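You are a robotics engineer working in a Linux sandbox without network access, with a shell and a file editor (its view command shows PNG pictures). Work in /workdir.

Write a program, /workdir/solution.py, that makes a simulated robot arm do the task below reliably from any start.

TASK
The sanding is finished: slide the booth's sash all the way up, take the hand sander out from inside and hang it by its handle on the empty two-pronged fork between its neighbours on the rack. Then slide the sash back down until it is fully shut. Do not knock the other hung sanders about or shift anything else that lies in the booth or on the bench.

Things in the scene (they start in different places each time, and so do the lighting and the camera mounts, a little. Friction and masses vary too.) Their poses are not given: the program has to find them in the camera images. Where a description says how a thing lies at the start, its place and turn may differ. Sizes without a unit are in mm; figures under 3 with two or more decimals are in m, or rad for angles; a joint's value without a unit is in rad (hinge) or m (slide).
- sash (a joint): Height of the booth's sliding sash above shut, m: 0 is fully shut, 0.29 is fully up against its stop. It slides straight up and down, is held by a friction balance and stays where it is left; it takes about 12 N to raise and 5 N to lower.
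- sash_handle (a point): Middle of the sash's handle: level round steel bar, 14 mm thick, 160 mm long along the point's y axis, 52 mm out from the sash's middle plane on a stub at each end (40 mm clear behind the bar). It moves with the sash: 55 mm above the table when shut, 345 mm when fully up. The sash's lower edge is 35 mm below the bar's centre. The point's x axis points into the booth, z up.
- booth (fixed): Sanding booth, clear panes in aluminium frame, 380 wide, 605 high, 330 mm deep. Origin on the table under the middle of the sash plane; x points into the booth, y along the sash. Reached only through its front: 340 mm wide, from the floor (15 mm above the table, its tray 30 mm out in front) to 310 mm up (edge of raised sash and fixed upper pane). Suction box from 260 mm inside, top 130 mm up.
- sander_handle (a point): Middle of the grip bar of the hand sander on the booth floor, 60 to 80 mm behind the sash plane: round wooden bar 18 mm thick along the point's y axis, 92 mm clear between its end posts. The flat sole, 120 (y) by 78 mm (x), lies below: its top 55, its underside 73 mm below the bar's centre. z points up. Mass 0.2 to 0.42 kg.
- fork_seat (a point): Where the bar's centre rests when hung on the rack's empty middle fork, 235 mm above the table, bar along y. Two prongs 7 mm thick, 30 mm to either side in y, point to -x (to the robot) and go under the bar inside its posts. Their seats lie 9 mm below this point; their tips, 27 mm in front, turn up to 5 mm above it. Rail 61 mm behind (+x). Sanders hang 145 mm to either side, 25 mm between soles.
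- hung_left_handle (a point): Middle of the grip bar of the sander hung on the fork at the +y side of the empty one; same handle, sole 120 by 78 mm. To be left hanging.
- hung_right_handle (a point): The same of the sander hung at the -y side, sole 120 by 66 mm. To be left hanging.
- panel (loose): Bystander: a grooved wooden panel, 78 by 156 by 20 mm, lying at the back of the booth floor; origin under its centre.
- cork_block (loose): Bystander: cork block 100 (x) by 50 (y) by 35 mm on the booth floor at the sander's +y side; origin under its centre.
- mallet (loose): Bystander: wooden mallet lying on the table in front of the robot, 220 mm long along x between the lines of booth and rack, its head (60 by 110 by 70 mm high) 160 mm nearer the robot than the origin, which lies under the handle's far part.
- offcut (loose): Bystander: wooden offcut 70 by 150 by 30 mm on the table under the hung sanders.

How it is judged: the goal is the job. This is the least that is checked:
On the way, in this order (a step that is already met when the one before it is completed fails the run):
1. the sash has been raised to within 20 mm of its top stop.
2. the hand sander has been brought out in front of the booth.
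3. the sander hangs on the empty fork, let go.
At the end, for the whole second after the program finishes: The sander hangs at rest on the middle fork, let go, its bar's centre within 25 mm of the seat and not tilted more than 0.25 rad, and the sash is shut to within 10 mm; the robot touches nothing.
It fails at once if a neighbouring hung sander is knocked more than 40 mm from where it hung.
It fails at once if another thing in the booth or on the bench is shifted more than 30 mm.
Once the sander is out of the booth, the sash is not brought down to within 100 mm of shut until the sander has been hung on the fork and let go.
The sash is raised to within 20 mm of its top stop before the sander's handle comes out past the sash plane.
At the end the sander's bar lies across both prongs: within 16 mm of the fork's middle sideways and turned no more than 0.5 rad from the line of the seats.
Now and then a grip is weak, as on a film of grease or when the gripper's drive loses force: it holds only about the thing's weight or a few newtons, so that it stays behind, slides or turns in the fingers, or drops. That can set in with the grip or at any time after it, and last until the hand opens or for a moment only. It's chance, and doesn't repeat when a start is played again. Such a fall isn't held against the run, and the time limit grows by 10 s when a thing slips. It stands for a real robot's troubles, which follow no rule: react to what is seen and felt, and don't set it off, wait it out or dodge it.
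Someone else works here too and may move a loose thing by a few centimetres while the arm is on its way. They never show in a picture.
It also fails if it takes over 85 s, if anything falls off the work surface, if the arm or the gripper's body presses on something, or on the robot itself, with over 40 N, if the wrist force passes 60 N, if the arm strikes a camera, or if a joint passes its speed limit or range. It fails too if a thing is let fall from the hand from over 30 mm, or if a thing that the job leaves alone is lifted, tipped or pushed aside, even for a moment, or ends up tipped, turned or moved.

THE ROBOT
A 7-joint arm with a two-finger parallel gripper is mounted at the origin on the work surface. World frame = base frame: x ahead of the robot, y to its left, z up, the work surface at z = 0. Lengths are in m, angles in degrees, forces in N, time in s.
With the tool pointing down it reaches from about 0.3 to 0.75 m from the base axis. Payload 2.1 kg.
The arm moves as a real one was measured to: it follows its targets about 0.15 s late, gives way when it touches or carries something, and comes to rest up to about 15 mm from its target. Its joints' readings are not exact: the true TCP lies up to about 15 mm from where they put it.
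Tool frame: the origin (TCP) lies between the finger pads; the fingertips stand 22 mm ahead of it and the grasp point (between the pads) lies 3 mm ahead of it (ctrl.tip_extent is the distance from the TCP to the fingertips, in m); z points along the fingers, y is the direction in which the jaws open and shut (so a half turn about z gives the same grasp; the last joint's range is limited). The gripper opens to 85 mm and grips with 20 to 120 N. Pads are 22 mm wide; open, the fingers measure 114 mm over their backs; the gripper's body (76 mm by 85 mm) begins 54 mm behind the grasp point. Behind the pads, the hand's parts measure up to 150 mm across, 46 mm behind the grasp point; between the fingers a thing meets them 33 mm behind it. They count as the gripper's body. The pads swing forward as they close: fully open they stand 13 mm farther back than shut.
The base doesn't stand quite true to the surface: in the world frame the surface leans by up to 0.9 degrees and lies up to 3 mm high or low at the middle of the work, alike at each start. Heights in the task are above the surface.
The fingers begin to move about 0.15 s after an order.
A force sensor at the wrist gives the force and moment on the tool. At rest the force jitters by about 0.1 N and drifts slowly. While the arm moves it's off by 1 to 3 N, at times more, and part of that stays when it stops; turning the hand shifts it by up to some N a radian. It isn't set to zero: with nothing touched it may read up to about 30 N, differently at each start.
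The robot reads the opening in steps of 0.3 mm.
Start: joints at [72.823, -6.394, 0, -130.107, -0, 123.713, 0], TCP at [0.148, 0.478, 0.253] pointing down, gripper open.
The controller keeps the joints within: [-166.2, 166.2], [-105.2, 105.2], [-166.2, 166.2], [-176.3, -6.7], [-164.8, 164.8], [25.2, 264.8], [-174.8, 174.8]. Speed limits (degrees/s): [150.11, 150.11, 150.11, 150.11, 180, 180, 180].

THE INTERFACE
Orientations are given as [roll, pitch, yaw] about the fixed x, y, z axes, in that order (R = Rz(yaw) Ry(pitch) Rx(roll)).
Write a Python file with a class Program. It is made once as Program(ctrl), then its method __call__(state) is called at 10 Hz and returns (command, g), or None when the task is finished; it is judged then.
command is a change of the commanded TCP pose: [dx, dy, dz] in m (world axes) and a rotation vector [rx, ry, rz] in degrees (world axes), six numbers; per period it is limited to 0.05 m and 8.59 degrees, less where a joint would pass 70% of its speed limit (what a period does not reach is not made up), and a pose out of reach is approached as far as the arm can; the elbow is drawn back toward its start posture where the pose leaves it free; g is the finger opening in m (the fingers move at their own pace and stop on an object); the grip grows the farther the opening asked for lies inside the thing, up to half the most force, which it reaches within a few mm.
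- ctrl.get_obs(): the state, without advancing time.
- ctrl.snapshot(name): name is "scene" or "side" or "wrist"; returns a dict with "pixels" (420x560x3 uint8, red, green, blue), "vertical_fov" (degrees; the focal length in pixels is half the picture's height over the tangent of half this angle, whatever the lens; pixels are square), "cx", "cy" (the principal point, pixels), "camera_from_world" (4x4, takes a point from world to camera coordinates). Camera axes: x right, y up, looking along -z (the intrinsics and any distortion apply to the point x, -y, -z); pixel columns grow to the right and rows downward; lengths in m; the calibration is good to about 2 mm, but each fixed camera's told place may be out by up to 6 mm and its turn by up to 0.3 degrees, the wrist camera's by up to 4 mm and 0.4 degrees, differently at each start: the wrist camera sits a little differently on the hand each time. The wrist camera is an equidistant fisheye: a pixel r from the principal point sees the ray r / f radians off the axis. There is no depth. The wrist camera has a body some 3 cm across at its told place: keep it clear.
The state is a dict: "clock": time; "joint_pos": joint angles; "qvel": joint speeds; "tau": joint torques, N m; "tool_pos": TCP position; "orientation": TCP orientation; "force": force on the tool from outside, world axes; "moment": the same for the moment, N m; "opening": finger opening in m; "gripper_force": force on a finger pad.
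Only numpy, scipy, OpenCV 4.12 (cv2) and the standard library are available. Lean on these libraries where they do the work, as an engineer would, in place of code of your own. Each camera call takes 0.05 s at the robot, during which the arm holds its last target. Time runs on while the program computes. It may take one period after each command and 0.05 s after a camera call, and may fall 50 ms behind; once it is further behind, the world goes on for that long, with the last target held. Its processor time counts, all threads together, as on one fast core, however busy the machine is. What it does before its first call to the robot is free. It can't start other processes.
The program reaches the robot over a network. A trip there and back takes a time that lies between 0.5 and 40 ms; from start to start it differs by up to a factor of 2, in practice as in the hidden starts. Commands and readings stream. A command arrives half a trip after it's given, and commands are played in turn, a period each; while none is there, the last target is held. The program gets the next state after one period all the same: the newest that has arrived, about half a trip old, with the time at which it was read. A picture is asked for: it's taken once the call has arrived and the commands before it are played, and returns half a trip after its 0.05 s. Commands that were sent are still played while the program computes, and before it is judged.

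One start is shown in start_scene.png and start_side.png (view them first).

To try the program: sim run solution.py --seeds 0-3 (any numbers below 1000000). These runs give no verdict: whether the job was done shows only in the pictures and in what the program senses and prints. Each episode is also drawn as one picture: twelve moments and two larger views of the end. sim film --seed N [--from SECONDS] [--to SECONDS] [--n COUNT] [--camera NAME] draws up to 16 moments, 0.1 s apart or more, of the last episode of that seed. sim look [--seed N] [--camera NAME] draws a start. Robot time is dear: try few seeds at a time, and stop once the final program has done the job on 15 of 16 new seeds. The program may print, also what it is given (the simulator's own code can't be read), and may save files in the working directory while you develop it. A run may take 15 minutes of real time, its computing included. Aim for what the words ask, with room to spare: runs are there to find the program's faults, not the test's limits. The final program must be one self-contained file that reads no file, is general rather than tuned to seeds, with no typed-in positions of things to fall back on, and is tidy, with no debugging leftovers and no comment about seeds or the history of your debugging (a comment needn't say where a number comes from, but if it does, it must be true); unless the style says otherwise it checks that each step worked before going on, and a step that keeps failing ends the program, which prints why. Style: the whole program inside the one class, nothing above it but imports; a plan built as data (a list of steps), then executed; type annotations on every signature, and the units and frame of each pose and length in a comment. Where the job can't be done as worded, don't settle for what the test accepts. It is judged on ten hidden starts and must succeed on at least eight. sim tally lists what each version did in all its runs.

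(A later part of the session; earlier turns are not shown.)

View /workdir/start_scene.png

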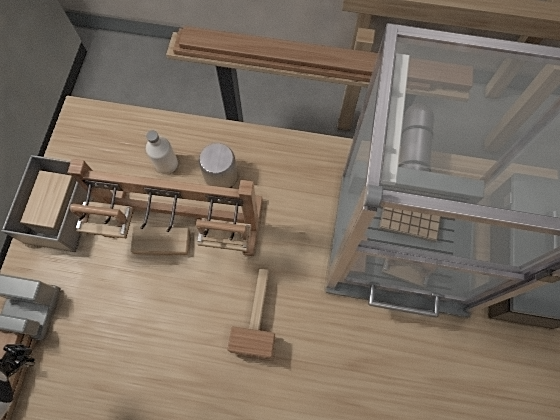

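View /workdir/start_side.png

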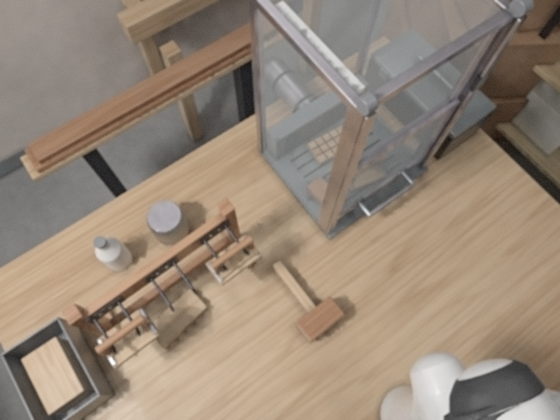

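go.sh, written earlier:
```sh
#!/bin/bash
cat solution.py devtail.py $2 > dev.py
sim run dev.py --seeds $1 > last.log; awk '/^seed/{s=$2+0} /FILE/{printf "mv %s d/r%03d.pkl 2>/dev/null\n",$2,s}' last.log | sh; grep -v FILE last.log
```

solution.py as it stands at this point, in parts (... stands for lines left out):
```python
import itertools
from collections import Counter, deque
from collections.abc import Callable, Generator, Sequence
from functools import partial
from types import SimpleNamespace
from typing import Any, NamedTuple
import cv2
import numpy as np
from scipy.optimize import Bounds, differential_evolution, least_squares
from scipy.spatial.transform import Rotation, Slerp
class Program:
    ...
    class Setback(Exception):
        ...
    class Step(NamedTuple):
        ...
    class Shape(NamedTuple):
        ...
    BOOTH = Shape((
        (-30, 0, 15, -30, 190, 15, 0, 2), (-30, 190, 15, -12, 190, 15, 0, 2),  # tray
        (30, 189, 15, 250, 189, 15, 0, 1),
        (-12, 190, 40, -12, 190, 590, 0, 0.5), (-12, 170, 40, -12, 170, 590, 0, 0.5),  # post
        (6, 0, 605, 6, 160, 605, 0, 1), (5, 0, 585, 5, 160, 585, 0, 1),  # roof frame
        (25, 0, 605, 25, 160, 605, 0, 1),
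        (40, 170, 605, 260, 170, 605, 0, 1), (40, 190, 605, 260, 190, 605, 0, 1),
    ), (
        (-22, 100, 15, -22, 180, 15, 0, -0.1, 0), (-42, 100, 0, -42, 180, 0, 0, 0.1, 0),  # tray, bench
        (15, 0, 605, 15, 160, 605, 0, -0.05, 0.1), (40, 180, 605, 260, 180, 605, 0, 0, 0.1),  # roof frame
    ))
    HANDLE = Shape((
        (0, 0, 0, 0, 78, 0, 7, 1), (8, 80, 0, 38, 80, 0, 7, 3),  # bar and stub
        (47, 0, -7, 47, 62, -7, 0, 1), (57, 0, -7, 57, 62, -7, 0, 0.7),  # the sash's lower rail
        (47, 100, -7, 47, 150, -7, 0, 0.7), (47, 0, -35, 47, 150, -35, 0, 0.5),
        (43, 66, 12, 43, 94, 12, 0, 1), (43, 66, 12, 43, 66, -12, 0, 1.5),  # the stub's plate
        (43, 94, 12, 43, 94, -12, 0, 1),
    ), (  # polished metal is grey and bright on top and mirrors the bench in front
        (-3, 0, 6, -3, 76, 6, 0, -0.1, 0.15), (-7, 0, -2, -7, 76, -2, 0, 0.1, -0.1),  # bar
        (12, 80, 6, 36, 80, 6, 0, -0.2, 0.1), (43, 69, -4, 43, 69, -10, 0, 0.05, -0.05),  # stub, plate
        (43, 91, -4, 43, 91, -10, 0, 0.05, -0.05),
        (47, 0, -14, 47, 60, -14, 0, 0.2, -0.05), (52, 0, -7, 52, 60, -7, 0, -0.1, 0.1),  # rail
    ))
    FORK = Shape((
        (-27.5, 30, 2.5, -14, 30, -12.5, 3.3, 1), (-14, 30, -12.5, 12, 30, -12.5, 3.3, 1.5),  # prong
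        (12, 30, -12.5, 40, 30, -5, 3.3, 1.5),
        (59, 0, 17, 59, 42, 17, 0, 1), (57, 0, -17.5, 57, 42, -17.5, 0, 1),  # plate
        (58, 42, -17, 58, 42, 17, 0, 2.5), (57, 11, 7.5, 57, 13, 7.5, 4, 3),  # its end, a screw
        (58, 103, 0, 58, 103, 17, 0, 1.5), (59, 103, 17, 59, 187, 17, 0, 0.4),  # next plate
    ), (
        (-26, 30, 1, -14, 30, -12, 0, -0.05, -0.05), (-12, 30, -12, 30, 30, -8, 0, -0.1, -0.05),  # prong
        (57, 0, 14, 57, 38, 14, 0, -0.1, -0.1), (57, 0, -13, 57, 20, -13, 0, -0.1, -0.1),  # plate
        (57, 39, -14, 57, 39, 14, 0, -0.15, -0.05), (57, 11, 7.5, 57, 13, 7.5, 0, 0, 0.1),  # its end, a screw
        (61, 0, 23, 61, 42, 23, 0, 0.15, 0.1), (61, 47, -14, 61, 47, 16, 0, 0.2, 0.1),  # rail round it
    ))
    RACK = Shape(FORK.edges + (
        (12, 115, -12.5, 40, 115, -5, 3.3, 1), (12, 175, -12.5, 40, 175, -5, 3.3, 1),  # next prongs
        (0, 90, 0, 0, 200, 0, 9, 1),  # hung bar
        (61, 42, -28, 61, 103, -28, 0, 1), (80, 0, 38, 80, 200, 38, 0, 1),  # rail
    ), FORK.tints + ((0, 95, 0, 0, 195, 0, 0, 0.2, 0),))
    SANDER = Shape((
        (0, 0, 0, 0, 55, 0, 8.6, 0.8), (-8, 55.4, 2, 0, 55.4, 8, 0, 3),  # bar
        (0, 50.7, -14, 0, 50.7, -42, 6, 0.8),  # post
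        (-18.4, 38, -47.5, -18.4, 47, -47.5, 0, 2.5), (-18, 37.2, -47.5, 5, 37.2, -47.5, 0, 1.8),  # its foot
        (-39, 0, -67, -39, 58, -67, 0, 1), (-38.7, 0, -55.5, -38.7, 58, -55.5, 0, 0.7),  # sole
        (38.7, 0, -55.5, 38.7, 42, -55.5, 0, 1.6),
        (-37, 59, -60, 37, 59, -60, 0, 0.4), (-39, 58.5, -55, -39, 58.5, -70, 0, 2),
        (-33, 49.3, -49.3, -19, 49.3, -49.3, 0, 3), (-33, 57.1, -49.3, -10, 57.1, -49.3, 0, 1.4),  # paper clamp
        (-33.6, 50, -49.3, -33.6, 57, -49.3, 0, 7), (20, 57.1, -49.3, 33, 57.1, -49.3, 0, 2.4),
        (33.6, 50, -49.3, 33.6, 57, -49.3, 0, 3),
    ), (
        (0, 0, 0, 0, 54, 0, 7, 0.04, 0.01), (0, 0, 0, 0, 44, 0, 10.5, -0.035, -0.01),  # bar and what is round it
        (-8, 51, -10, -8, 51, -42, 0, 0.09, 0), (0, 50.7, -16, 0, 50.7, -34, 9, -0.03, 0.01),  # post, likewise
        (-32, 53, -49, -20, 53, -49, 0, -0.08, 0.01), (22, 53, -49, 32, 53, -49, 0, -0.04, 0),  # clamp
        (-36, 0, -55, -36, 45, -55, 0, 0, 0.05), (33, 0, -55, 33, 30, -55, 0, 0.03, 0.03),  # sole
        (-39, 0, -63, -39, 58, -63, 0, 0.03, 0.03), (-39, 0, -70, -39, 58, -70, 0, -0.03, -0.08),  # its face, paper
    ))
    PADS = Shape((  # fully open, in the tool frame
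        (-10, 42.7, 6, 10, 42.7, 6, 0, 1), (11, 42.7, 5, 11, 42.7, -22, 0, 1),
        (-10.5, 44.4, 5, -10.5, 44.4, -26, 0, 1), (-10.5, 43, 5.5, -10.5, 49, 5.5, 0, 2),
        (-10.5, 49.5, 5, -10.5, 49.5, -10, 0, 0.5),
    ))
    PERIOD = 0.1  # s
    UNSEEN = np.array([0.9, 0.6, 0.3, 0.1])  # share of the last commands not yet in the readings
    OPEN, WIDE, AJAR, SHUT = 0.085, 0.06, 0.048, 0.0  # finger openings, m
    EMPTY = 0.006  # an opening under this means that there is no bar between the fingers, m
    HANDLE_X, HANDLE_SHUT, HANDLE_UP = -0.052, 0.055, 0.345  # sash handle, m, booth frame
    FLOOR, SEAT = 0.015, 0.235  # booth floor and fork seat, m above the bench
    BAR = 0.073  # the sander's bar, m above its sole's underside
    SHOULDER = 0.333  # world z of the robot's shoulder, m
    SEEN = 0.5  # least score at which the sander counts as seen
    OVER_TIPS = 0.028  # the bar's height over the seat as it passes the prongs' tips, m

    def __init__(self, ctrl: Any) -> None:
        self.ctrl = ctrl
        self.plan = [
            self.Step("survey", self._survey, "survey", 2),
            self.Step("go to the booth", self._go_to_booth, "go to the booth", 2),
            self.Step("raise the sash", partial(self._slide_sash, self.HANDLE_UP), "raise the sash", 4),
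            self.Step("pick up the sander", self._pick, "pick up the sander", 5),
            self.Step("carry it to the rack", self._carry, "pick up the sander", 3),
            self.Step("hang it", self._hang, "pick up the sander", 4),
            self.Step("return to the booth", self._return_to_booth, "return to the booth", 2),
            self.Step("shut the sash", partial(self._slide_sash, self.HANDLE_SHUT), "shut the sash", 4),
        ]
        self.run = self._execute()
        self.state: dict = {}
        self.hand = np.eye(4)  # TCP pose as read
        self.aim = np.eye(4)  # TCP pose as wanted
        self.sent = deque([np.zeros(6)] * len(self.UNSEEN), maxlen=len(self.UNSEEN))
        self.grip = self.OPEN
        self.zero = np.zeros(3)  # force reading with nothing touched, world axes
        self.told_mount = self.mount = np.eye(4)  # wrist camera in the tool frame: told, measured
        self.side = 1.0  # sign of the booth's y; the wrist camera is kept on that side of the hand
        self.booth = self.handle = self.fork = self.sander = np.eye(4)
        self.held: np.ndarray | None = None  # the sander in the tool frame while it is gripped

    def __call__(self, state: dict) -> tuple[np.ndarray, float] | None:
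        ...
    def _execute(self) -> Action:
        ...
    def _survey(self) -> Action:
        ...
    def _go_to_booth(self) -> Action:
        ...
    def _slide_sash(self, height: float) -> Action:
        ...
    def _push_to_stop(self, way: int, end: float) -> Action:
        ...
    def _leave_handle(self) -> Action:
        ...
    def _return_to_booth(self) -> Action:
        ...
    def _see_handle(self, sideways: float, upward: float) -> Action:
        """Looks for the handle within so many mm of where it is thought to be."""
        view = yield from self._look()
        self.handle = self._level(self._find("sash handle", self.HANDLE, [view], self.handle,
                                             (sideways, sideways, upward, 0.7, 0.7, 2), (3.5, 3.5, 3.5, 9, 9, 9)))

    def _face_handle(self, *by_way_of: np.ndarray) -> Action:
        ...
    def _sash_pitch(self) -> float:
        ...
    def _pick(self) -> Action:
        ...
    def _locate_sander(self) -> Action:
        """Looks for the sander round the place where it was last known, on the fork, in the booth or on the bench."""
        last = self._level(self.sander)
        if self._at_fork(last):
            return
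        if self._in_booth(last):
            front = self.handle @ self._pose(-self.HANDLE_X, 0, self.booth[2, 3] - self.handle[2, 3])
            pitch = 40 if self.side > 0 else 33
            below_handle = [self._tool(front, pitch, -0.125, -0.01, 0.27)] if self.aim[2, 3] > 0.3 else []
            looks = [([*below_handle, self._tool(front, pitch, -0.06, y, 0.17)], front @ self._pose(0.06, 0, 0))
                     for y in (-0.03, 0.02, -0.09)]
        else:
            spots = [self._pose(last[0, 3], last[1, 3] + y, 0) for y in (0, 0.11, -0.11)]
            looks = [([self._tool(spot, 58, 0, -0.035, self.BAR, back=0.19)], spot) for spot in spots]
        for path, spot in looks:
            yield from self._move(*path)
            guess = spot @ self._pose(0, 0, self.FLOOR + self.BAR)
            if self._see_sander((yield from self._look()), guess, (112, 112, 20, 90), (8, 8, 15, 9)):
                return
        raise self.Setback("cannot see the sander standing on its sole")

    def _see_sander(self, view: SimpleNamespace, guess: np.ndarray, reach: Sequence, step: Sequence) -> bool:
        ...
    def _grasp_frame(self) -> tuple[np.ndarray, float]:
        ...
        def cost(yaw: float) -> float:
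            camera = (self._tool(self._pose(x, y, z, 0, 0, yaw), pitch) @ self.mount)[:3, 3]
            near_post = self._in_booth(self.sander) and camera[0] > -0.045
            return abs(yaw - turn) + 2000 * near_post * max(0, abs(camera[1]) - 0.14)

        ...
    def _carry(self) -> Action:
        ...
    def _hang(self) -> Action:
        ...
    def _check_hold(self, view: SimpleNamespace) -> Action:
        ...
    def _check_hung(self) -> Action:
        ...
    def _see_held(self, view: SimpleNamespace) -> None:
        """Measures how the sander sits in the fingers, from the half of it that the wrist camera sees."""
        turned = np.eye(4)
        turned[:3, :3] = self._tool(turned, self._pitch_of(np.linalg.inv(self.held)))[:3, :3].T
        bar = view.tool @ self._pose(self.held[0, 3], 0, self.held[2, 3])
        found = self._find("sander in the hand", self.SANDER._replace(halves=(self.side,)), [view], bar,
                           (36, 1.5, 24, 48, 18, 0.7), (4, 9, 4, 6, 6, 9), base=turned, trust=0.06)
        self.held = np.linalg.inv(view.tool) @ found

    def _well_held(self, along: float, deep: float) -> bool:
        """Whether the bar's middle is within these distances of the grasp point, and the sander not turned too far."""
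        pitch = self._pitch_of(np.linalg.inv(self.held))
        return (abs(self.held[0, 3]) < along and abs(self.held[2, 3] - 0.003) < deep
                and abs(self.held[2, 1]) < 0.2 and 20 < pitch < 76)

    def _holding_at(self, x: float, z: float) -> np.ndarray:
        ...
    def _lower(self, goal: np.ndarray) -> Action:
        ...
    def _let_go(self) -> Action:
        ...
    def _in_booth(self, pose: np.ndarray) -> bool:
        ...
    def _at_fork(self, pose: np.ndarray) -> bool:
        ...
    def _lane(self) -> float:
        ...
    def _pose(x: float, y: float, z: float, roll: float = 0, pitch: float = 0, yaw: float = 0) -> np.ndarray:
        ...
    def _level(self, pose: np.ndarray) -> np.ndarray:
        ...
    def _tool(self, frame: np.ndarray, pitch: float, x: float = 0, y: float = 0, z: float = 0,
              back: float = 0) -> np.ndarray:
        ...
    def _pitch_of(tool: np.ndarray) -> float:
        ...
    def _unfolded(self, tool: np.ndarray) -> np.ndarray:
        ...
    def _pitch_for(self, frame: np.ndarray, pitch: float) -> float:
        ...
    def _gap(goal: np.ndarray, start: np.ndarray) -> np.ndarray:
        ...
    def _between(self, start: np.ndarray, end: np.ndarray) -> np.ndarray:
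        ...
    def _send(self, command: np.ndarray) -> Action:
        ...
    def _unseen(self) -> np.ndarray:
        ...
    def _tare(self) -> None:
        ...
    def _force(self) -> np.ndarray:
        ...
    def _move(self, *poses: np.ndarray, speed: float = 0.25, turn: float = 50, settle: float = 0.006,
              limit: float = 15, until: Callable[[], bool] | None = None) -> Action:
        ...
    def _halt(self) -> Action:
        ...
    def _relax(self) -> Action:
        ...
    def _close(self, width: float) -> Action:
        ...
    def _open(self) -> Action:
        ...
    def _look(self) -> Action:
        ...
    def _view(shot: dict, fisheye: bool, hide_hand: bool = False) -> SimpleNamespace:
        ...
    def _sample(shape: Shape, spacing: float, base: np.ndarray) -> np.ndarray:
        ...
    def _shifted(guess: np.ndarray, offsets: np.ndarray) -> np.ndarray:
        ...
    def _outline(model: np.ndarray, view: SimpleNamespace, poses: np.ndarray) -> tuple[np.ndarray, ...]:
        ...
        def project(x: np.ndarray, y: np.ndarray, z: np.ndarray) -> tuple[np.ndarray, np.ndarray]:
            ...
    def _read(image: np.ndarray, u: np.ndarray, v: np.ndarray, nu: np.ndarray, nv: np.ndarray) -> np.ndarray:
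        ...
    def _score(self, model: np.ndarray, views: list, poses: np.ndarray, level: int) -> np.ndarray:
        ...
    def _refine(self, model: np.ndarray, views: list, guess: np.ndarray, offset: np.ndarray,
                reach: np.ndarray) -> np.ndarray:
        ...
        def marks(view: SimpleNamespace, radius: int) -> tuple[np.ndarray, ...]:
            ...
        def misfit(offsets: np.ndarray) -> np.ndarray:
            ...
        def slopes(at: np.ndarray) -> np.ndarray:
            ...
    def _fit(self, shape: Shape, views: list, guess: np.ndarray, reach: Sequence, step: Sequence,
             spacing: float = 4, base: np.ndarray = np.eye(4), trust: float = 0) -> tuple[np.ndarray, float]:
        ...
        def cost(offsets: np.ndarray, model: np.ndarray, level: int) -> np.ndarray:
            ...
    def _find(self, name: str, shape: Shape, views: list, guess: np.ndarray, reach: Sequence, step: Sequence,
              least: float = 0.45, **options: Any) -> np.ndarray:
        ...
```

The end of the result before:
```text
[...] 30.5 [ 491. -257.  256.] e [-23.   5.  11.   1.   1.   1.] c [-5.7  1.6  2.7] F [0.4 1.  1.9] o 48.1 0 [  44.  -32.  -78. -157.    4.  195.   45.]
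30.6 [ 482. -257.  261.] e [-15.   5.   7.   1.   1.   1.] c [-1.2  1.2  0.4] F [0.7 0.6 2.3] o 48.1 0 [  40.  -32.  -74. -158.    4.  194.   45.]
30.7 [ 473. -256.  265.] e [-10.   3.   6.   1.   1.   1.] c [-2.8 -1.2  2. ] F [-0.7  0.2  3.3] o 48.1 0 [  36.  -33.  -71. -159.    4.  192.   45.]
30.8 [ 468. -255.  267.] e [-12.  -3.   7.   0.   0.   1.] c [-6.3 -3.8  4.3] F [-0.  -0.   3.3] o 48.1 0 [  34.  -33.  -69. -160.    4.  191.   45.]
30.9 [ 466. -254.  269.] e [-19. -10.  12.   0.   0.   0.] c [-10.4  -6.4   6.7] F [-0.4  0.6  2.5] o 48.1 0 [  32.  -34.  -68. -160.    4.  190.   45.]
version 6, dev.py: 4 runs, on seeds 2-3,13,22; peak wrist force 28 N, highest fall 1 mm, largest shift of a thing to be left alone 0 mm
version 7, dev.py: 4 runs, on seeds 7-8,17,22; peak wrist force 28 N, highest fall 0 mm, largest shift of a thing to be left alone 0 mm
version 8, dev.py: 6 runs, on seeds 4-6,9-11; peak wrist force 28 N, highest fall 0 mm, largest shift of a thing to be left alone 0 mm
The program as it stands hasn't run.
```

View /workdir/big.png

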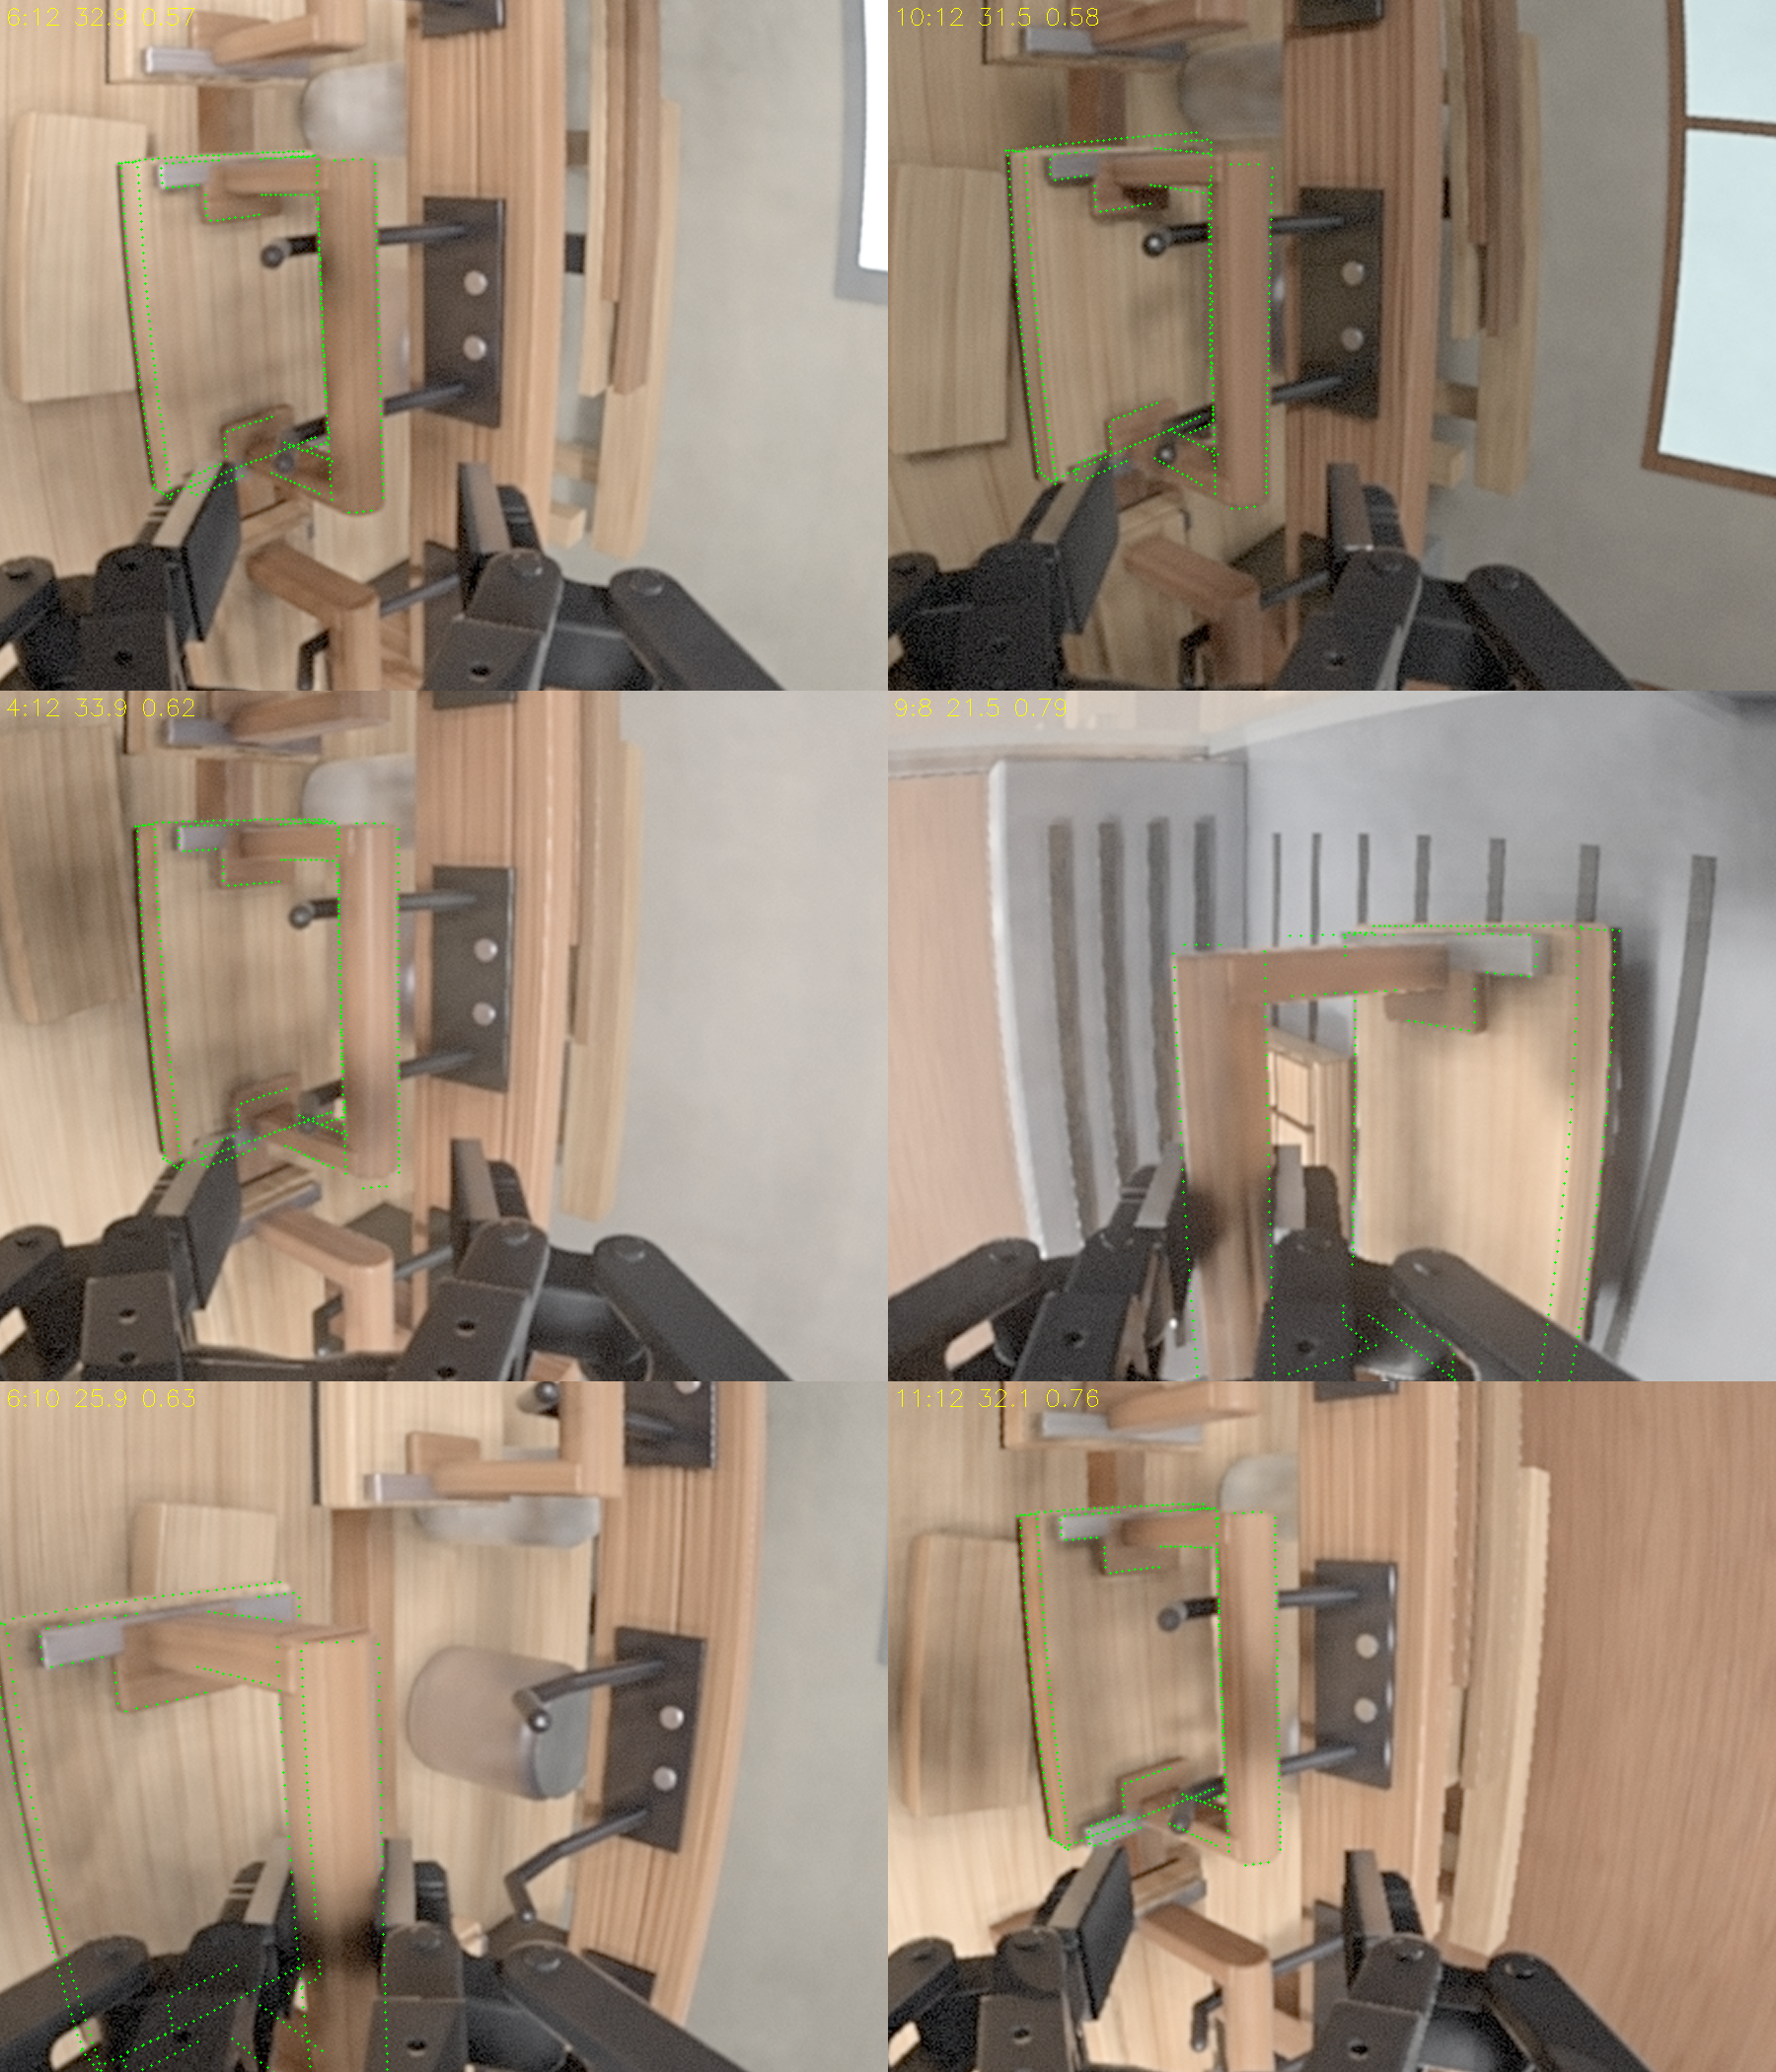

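```bash
cd /workdir && export OMP_NUM_THREADS=1; python3 - <<'E'
s=open('solution.py').read()
def rep(a,b,n=1):
    global s
    assert s.count(a)==n,(a,s.count(a))
    s=s.replace(a,b)
rep("SEEN = 0.5","SEEN = 0.44")
rep('''        bar = view.tool @ self._pose(self.held[0, 3], 0, self.held[2, 3])
''','''        bar = view.tool @ self.held @ turned.T
''')
rep("(36, 1.5, 24, 48, 18, 0.7)","(36, 1.5, 24, 48, 24, 0.7)")
rep("abs(self.held[2, 1]) < 0.2 ","abs(self.held[2, 1]) < 0.37 ")
rep('''(3.5, 3.5, 3.5, 9, 9, 9)))
''','''(3.5, 3.5, 3.5, 9, 9, 9)))
        self.booth = self.handle @ self._pose(-self.HANDLE_X, 0, self.booth[2, 3] - self.handle[2, 3])
''')
rep('''            front = self.handle @ self._pose(-self.HANDLE_X, 0, self.booth[2, 3] - self.handle[2, 3])
''','')
rep('''[self._tool(front, pitch, -0.125, -0.01, 0.27)]''','''[self._tool(self.booth, pitch, -0.125, -0.01, 0.27)]''')
rep('''            looks = [([*below_handle, self._tool(front, pitch, -0.06, y, 0.17)], front @ self._pose(0.06, 0, 0))
                     for y in (-0.03, 0.02, -0.09)]
''','''            spot = self.booth @ self._pose(0.06, 0, 0)
            looks = [([*below_handle, self._tool(self.booth, pitch, -0.06, y, 0.17)], spot) for y in (-0.03, 0.02, -0.09)]
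''')
rep('''            looks = [([*below_handle, self._tool(self.booth, pitch, -0.06, y, 0.17)], spot) for y in (-0.03, 0.02, -0.09)]
''','''            looks = [([*below_handle, self._tool(spot, pitch, -0.12, y, 0.17)], spot) for y in (-0.03, 0.02, -0.09)]
''')
rep("abs(camera[1]) - 0.14)","abs(camera[1]) - 0.143)")
rep('''        """Looks for the handle within so many mm of where it is thought to be."""''','''        """Looks for the handle within so many mm of where it is thought to be, and places the booth by it."""''')
open('solution.py','w').write(s)
E
cat > weak.py <<'E'
Dev=Program
class Program(Dev):
    t0=None
    def __call__(s,st):
        r=super().__call__(st)
        if s.cur=='carry it to the rack' and s.t0 is None:
            s.t0=st['clock']+np.random.default_rng().uniform(1.0,4.5);print('inject at',round(s.t0,1))
        if r and s.t0 and s.t0<st['clock']<s.t0+.7 and r[1]==0: r=(r[0],.0185)
        return r
E
./go.sh 12,14,15,16 weak.py | grep -v -e PADS -e BOOTH -e RACK -e survey -e 'go to the' -e HANDLE
```

```text
seed 12: ran (51.48 s, 2.99 s of it while the program computed)
  peaks (forces smoothed over 0.04 s; joint_speed as a share of its limit): {'wrist_N': 25.86, 'joint_speed': 0.72}
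  printed:
    4.9 == raise the sash [  19.  -26.  -66. -167.  -58.  184.  -79.]
    13.4 == pick up the sander [  -9.  -59.  -21. -168.   11.  162. -126.]
    15.6   SANDER [ 575.9 -227.9   93.3   -0.5   -0.9   -7.8] d [ -1.4 -15.2   6.7  -0.5  -0.9  -5.9] 0.98
    17.2   SANDER [ 576.4 -228.5   91.3   -0.3   -1.2   -7.8] d [ 0.6 -0.5 -2.  -0.3 -1.2 -0. ] 0.77
    20.4   SANDER [ 576.4 -231.3  111.8   -0.5   -0.8   -8.4] d [-1.   0.  -1.4 -0.7 -0.3 -0.2] 0.95
    20.4 == carry it to the rack [  92.  -63. -114. -142.   12.  227. -159.]
    inject at 24.6
    25.3 == hang it [ -21.  -47.   87. -171.   37.  191.  -52.]
    25.6   FORK [493.7 254.4 236.6  -0.9   0.1  -1.6] d [ 2.3  5.8  2.4 -0.9  0.1 -0.6] 0.86
    25.6   SANDER [363.2 216.7 244.4 -11.  -49.8  -4.1] d [-25.9   0.6 -22.  -47.6 -13.   -0. ] 0.33
    25.6 s: could not hang it: cannot see the sander in the hand
    25.6 == pick up the sander [ -22.  -50.   88. -171.   37.  191.  -51.]
    25.6 == carry it to the rack [ -22.  -50.   88. -171.   37.  191.  -51.]
    26.1 s: could not carry it to the rack: the sander slipped out of the fingers
    26.1 == pick up the sander [ -22.  -50.   88. -171.   37.  191.  -51.]
    27.1   SANDER [394.2 221.6  83.3  -0.5   1.7   0.4] d [ 11.8 -20.6  -4.7  -0.5   1.7   0.4] 0.76
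    28.6   SANDER [389.8 226.3  77.3  -0.4  -0.1   1. ] d [-4.4  4.8 -6.  -0.4 -0.1  0.6] 0.83
    31.8   SANDER [391.6 226.8  96.2  -1.2  -1.2  -0.2] d [-0.6 -0.6  3.  -0.2 -1.6 -0.3] 0.91
    31.8 == carry it to the rack [ -60.  -41.  117. -168.   19.  211.  -38.]
    33.3 == hang it [ -13.  -44.   71. -168.   27.  178.  -54.]
    33.5   FORK [488.7 251.7 240.3  -0.6  -0.2  -1.1] d [-4.9 -2.9  3.7 -0.6 -0.2  0.5] 1.2
    33.5   SANDER [378.1 253.9 236.7  -0.2  -1.   -1.3] d [-0.5 -0.2 -1.  -0.8  0.6  0.1] 0.92
    35.3   SANDER [424.4 251.6 264.2  -1.    0.6   0. ] d [-0.3  0.2 -1.  -0.3  0.2  0.1] 0.89
    40.2   SANDER [491.5 251.8 241.1   0.5  -0.9   0.4] d [ 2.8  0.2  0.8  0.5 -0.9  1.5] 0.86
    40.2 == return to the booth [ -13.  -39.   55. -157.   -9.  169.  -36.]
    42.9 == shut the sash [   3.  -61.  -38. -166.  -26.  161. -100.]
    Done: the sander hangs on the fork and the sash is shut.
seed 14: ran (58.48 s, 3.61 s of it while the program computed)
  peaks (forces smoothed over 0.04 s; joint_speed as a share of its limit): {'wrist_N': 26.75, 'joint_speed': 0.8}
  printed:
    6.1 == raise the sash [  44.  -25.  -87. -167.  -35.  196. -108.]
    14.6 == pick up the sander [  -1.  -53.  -27. -163.   16.  162. -135.]
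    16.2   SANDER [ 625.2 -245.5   93.6   -0.3   -0.5   10.1] d [  6.8 -52.4   6.1  -0.3  -0.5   5.4] 0.77
    17.9   SANDER [ 625.6 -246.8   87.3   -1.3   -0.7    8.6] d [ 0.2 -1.4 -6.2 -1.3 -0.7 -1.5] 0.62
    17.9   SANDER [ 625.6 -246.3   87.3   -2.3   -0.7    7.6] d [ 0.   0.5  0.  -1.   0.1 -0.9] 0.63
    21.3   SANDER [ 626.3 -249.1  109.3   -2.4   -0.4    8.4] d [ 0.5 -0.  -2.6 -0.2 -0.2 -0.3] 0.79
    21.3 == carry it to the rack [  89.  -66. -114. -131.    5.  202. -169.]
    inject at 25.7
    26.6 == hang it [ -37.  -12.   99. -166.   52.  220.  -90.]
    27.0   FORK [505.  301.  237.5  -0.6   0.4   8.8] d [ 7.6  2.8  1.9 -0.6  0.4 -3.1] 0.56
    27.0   SANDER [362.4 288.9 238.2 -13.1 -37.    1. ] d [ 21.5   0.  -24.9 -36.  -21.2   0.1] 0.23
    27.0 s: could not hang it: cannot see the sander in the hand
    27.0 == pick up the sander [ -38.  -16.  100. -167.   51.  220.  -87.]
    27.0 == carry it to the rack [ -38.  -16.  100. -167.   51.  220.  -87.]
    27.5 s: could not carry it to the rack: the sander slipped out of the fingers
    27.5 == pick up the sander [ -38.  -16.  100. -167.   51.  220.  -87.]
    29.9   SANDER [372.3 258.5  85.1   0.1  -0.7 -30.4] d [-15.2 -13.5  -2.9   0.1  -0.7 -30.4] 0.64
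    29.9   SANDER [372.4 258.6  84.9   0.2  -1.  -30.4] d [ 0.1  0.1 -0.2  0.1 -0.3  0.1] 0.64
    32.3   SANDER [366.7 264.8  85.    0.1  -3.5 -30.3] d [-8.   2.6 -0.2  0.1 -3.5  0.1] 0.8
    36.1   SANDER [369.8 266.2 102.1  -2.5   1.7 -29.6] d [-2.3 -0.7  5.6  1.2 -5.3  0.4] 0.77
    36.1 == carry it to the rack [  66.   31.    3. -130.  108.  232. -113.]
    38.0 == hang it [  64.   -4.   -0. -156.   80.  217. -124.]
    38.3   FORK [493.8 297.3 242.5   0.3  -0.5   6.4] d [-11.7  -1.9   5.    0.3  -0.5  -2.4] 1.04
    38.3   SANDER [385.4 280.7 234.1   1.1   1.4  10. ] d [-0.5 -0.   0.8  0.5  0.7  0.3] 0.69
    39.5   SANDER [428.6 290.4 267.3   0.5   0.3   6.3] d [-0.2  0.2 -0.2 -0.1 -0.   0.2] 0.77
    44.7   SANDER [497.4 296.6 245.   -0.   -0.4   9.5] d [ 3.5 -1.1  2.5 -0.  -0.4  3.1] 0.49
    44.7 == return to the booth [  60.    1.    2. -134.  103.  220. -154.]
    49.6 == shut the sash [ -19.  -43.   -7. -158.   54.  155. -162.]
    Done: the sander hangs on the fork and the sash is shut.
seed 15: stopped at 41.88 s: the arm or the gripper's body pressed on something with over 40 N (41.88 s, 3.78 s of it while the program computed)
  peaks (forces smoothed over 0.04 s; joint_speed as a share of its limit): {'wrist_N': 27.87, 'joint_speed': 0.72}
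  printed:
    6.0 == raise the sash [ -51.  -31.   73. -163.  -22.  195.  146.]
    14.0 == pick up the sander [  -6.  -44.   28. -159.  -16.  169.  131.]
    15.6   SANDER [663.2 190.4  89.4  -0.2   0.5   6.9] d [ 9.5  5.9  4.6 -0.2  0.5  9.6] 0.88
    16.8   SANDER [661.7 189.   89.1   0.1  -0.8   7.1] d [-1.7 -1.2 -0.3  0.1 -0.8  0.2] 0.83
    19.9   SANDER [666.4 188.4 107.4  -0.3   0.5   7.3] d [ 3.2  0.2  2.2 -0.7  0.7  0. ] 0.86
    19.9 == carry it to the rack [-114.  -54.  120. -126.  -31.  218.  158.]
    inject at 23.7
    24.8 s: could not carry it to the rack: the sander slipped out of the fingers
    24.8 == pick up the sander [  11.  -50.  -81. -170.  -50.  177.   67.]
    26.2   SANDER [ 459.2 -274.4   93.6   -0.2   -1.4  -10.1] d [104.8 -26.3   5.6  -0.2  -1.4 -10.1] 0.28
    26.2   SANDER [ 486.6 -272.2  105.1   -5.9   -6.3   -5.6] d [26.9  6.9 10.9 -5.6 -4.9  4.5] 0.37
    28.1   SANDER [ 318.1 -108.3   77.2   -0.7    0.    -8.7] d [-36.3  29.8 -10.8  -0.7   0.   -8.7] 0.67
    29.7   SANDER [ 321.5 -103.4   78.1   -0.6    0.3   -8. ] d [ 2.7  5.3  1.  -0.6  0.3  0.7] 0.73
    32.9   SANDER [323.6 -87.6 107.4  -4.3   0.8  -9.1] d [-12.3  -0.3  -5.2  -1.2   4.1   0.1] 0.66
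    35.6 s: could not pick up the sander: the sander sits badly in the fingers
    35.6 == pick up the sander [   8.  -29.  -37. -173.  -36.  156.  103.]
    37.5   SANDER [ 319.2 -104.7   79.3   -0.5   -0.1   -9.3] d [ -1.7 -13.7  -8.7  -0.5  -0.1  -9.3] 0.6
    37.5   SANDER [ 319.7 -104.5   78.1   -1.4   -0.3   -9.9] d [ 0.5  0.3 -1.2 -0.9 -0.2 -0.6] 0.6
    39.4   SANDER [ 321.4 -100.5   77.    -0.8   -0.2   -8.8] d [ 1.5  4.4 -2.3 -0.8 -0.2  0.4] 0.73
seed 16: ran (70.59 s, 5.31 s of it while the program computed)
  peaks (forces smoothed over 0.04 s; joint_speed as a share of its limit): {'wrist_N': 33.04, 'joint_speed': 0.72}
  printed:
    5.2 == raise the sash [  22.  -26.  -72. -166.  -61.  185.  -81.]
    13.6 == pick up the sander [  -8.  -59.  -24. -167.   12.  160. -129.]
    15.5   SANDER [ 576.6 -215.6   93.1   -0.1   -1.8    3.9] d [-0.  -4.8  6.9 -0.1 -1.8  4.1] 0.92
    17.0   SANDER [ 576.6 -216.4   91.1    0.    -1.2    4.8] d [-0.  -0.8 -2.   0.  -1.2  0.9] 0.85
    20.2   SANDER [ 580.3 -220.1  110.8   -2.6    0.7    2.8] d [-2.   0.2  1.7  1.  -2.7 -0.2] 0.82
    20.2 == carry it to the rack [  84.  -64. -113. -143.    3.  212. -165.]
    inject at 22.5
    23.6 s: could not carry it to the rack: the sander slipped out of the fingers
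    23.6 == pick up the sander [  -5.  -44.   13. -173.   16.  150.  -99.]
    24.8   SANDER [350.8 -97.3  79.2  -0.8   1.1   1.7] d [ -20.3 -103.5   -8.8   -0.8    1.1    1.7] 0.76
    27.0   SANDER [352.4 -96.1  77.1  -0.5   0.1   2.2] d [ 1.6  1.1 -2.  -0.5  0.1  0.6] 0.64
    27.0   SANDER [352.6 -96.   76.6  -0.5   0.2   2.2] d [ 0.2  0.1 -0.5 -0.   0.1 -0. ] 0.63
    30.3   SANDER [351.  -96.6 100.8  -1.9   0.4   2.9] d [ 1.1  0.3  0.4  0.8 -1.  -0.1] 0.65
    32.8 s: could not pick up the sander: the sander sits badly in the fingers
    32.8 == pick up the sander [ -45.  -23.   38. -168.   43.  157. -139.]
    34.2   SANDER [340.3 -96.3  80.5  -0.3   0.4   1.1] d [-10.1  -3.   -7.5  -0.3   0.4   1.1] 0.77
    35.9   SANDER [346.  -95.2  77.1  -0.3   0.4   1.4] d [ 5.7  1.  -3.4 -0.3  0.4  0.3] 0.63
    35.9   SANDER [346.6 -95.1  75.    0.1   1.1   1.6] d [ 0.7  0.2 -2.1  0.4  0.6  0.2] 0.61
    39.3   SANDER [346.1 -93.1  96.4   0.2   1.5   1.9] d [ 0.   0.2  0.6  1.5  0.4 -0. ] 0.66
    41.9 s: could not pick up the sander: the sander sits badly in the fingers
    41.9 == pick up the sander [ -68.  -36.   64. -166.   63.  143. -151.]
    43.9   SANDER [331.3 -96.   80.   -0.4   0.3   0.8] d [-12.1  -0.8  -8.   -0.4   0.3   0.8] 0.8
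    45.5   SANDER [335.9 -94.8  77.8  -0.4   0.2   1. ] d [ 4.6  1.1 -2.2 -0.4  0.2  0.2] 0.68
    48.8   SANDER [339.7 -93.1  94.9  -0.4   0.2   2.2] d [ 1.3  0.1  3.9  0.4 -0.1 -0.1] 0.63
    51.4 s: could not pick up the sander: the sander sits badly in the fingers
    51.4 == pick up the sander [ -76.  -53.   74. -167.   77.  128. -158.]
    52.7   SANDER [324.1 -92.8  80.6  -0.3   0.2  -0.2] d [-9.6 -1.5 -7.4 -0.3  0.2 -0.2] 0.76
    54.4   SANDER [329.1 -91.6  78.5  -0.4  -0.   -0.3] d [ 5.   1.2 -2.1 -0.4 -0.  -0. ] 0.66
    57.4   SANDER [332.6 -90.4  97.3   0.1   0.4   1.3] d [ 0.4  0.2  2.   0.5 -0.  -0.1] 0.65
    60.2 s: could not pick up the sander: the sander sits badly in the fingers
    60.2 == pick up the sander [ -76.  -60.   75. -168.   80.  122. -159.]
    61.7   SANDER [317.4 -91.1  80.4  -0.4   0.4  -1.6] d [-9.3 -1.1 -7.6 -0.4  0.4 -1.6] 0.76
    63.2   SANDER [322.4 -89.9  78.   -0.6   0.3  -1.7] d [ 4.9  1.3 -2.5 -0.6  0.3 -0.2] 0.67
    66.2   SANDER [325.6 -90.   99.2   0.2   0.3  -0.2] d [-0.9  0.  -1.1  0.5  0.5 -0.1] 0.66
    69.3 s: could not pick up the sander: the sander sits badly in the fingers
    Giving up: 'pick up the sander' failed 5 times.
seed 12 drawn, picture: /workdir/pics/film_50_12.png
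seed 14 drawn, picture: /workdir/pics/film_50_14.png
seed 15 drawn, picture: /workdir/pics/film_50_15.png
seed 16 drawn, picture: /workdir/pics/film_50_16.png
4 run
```

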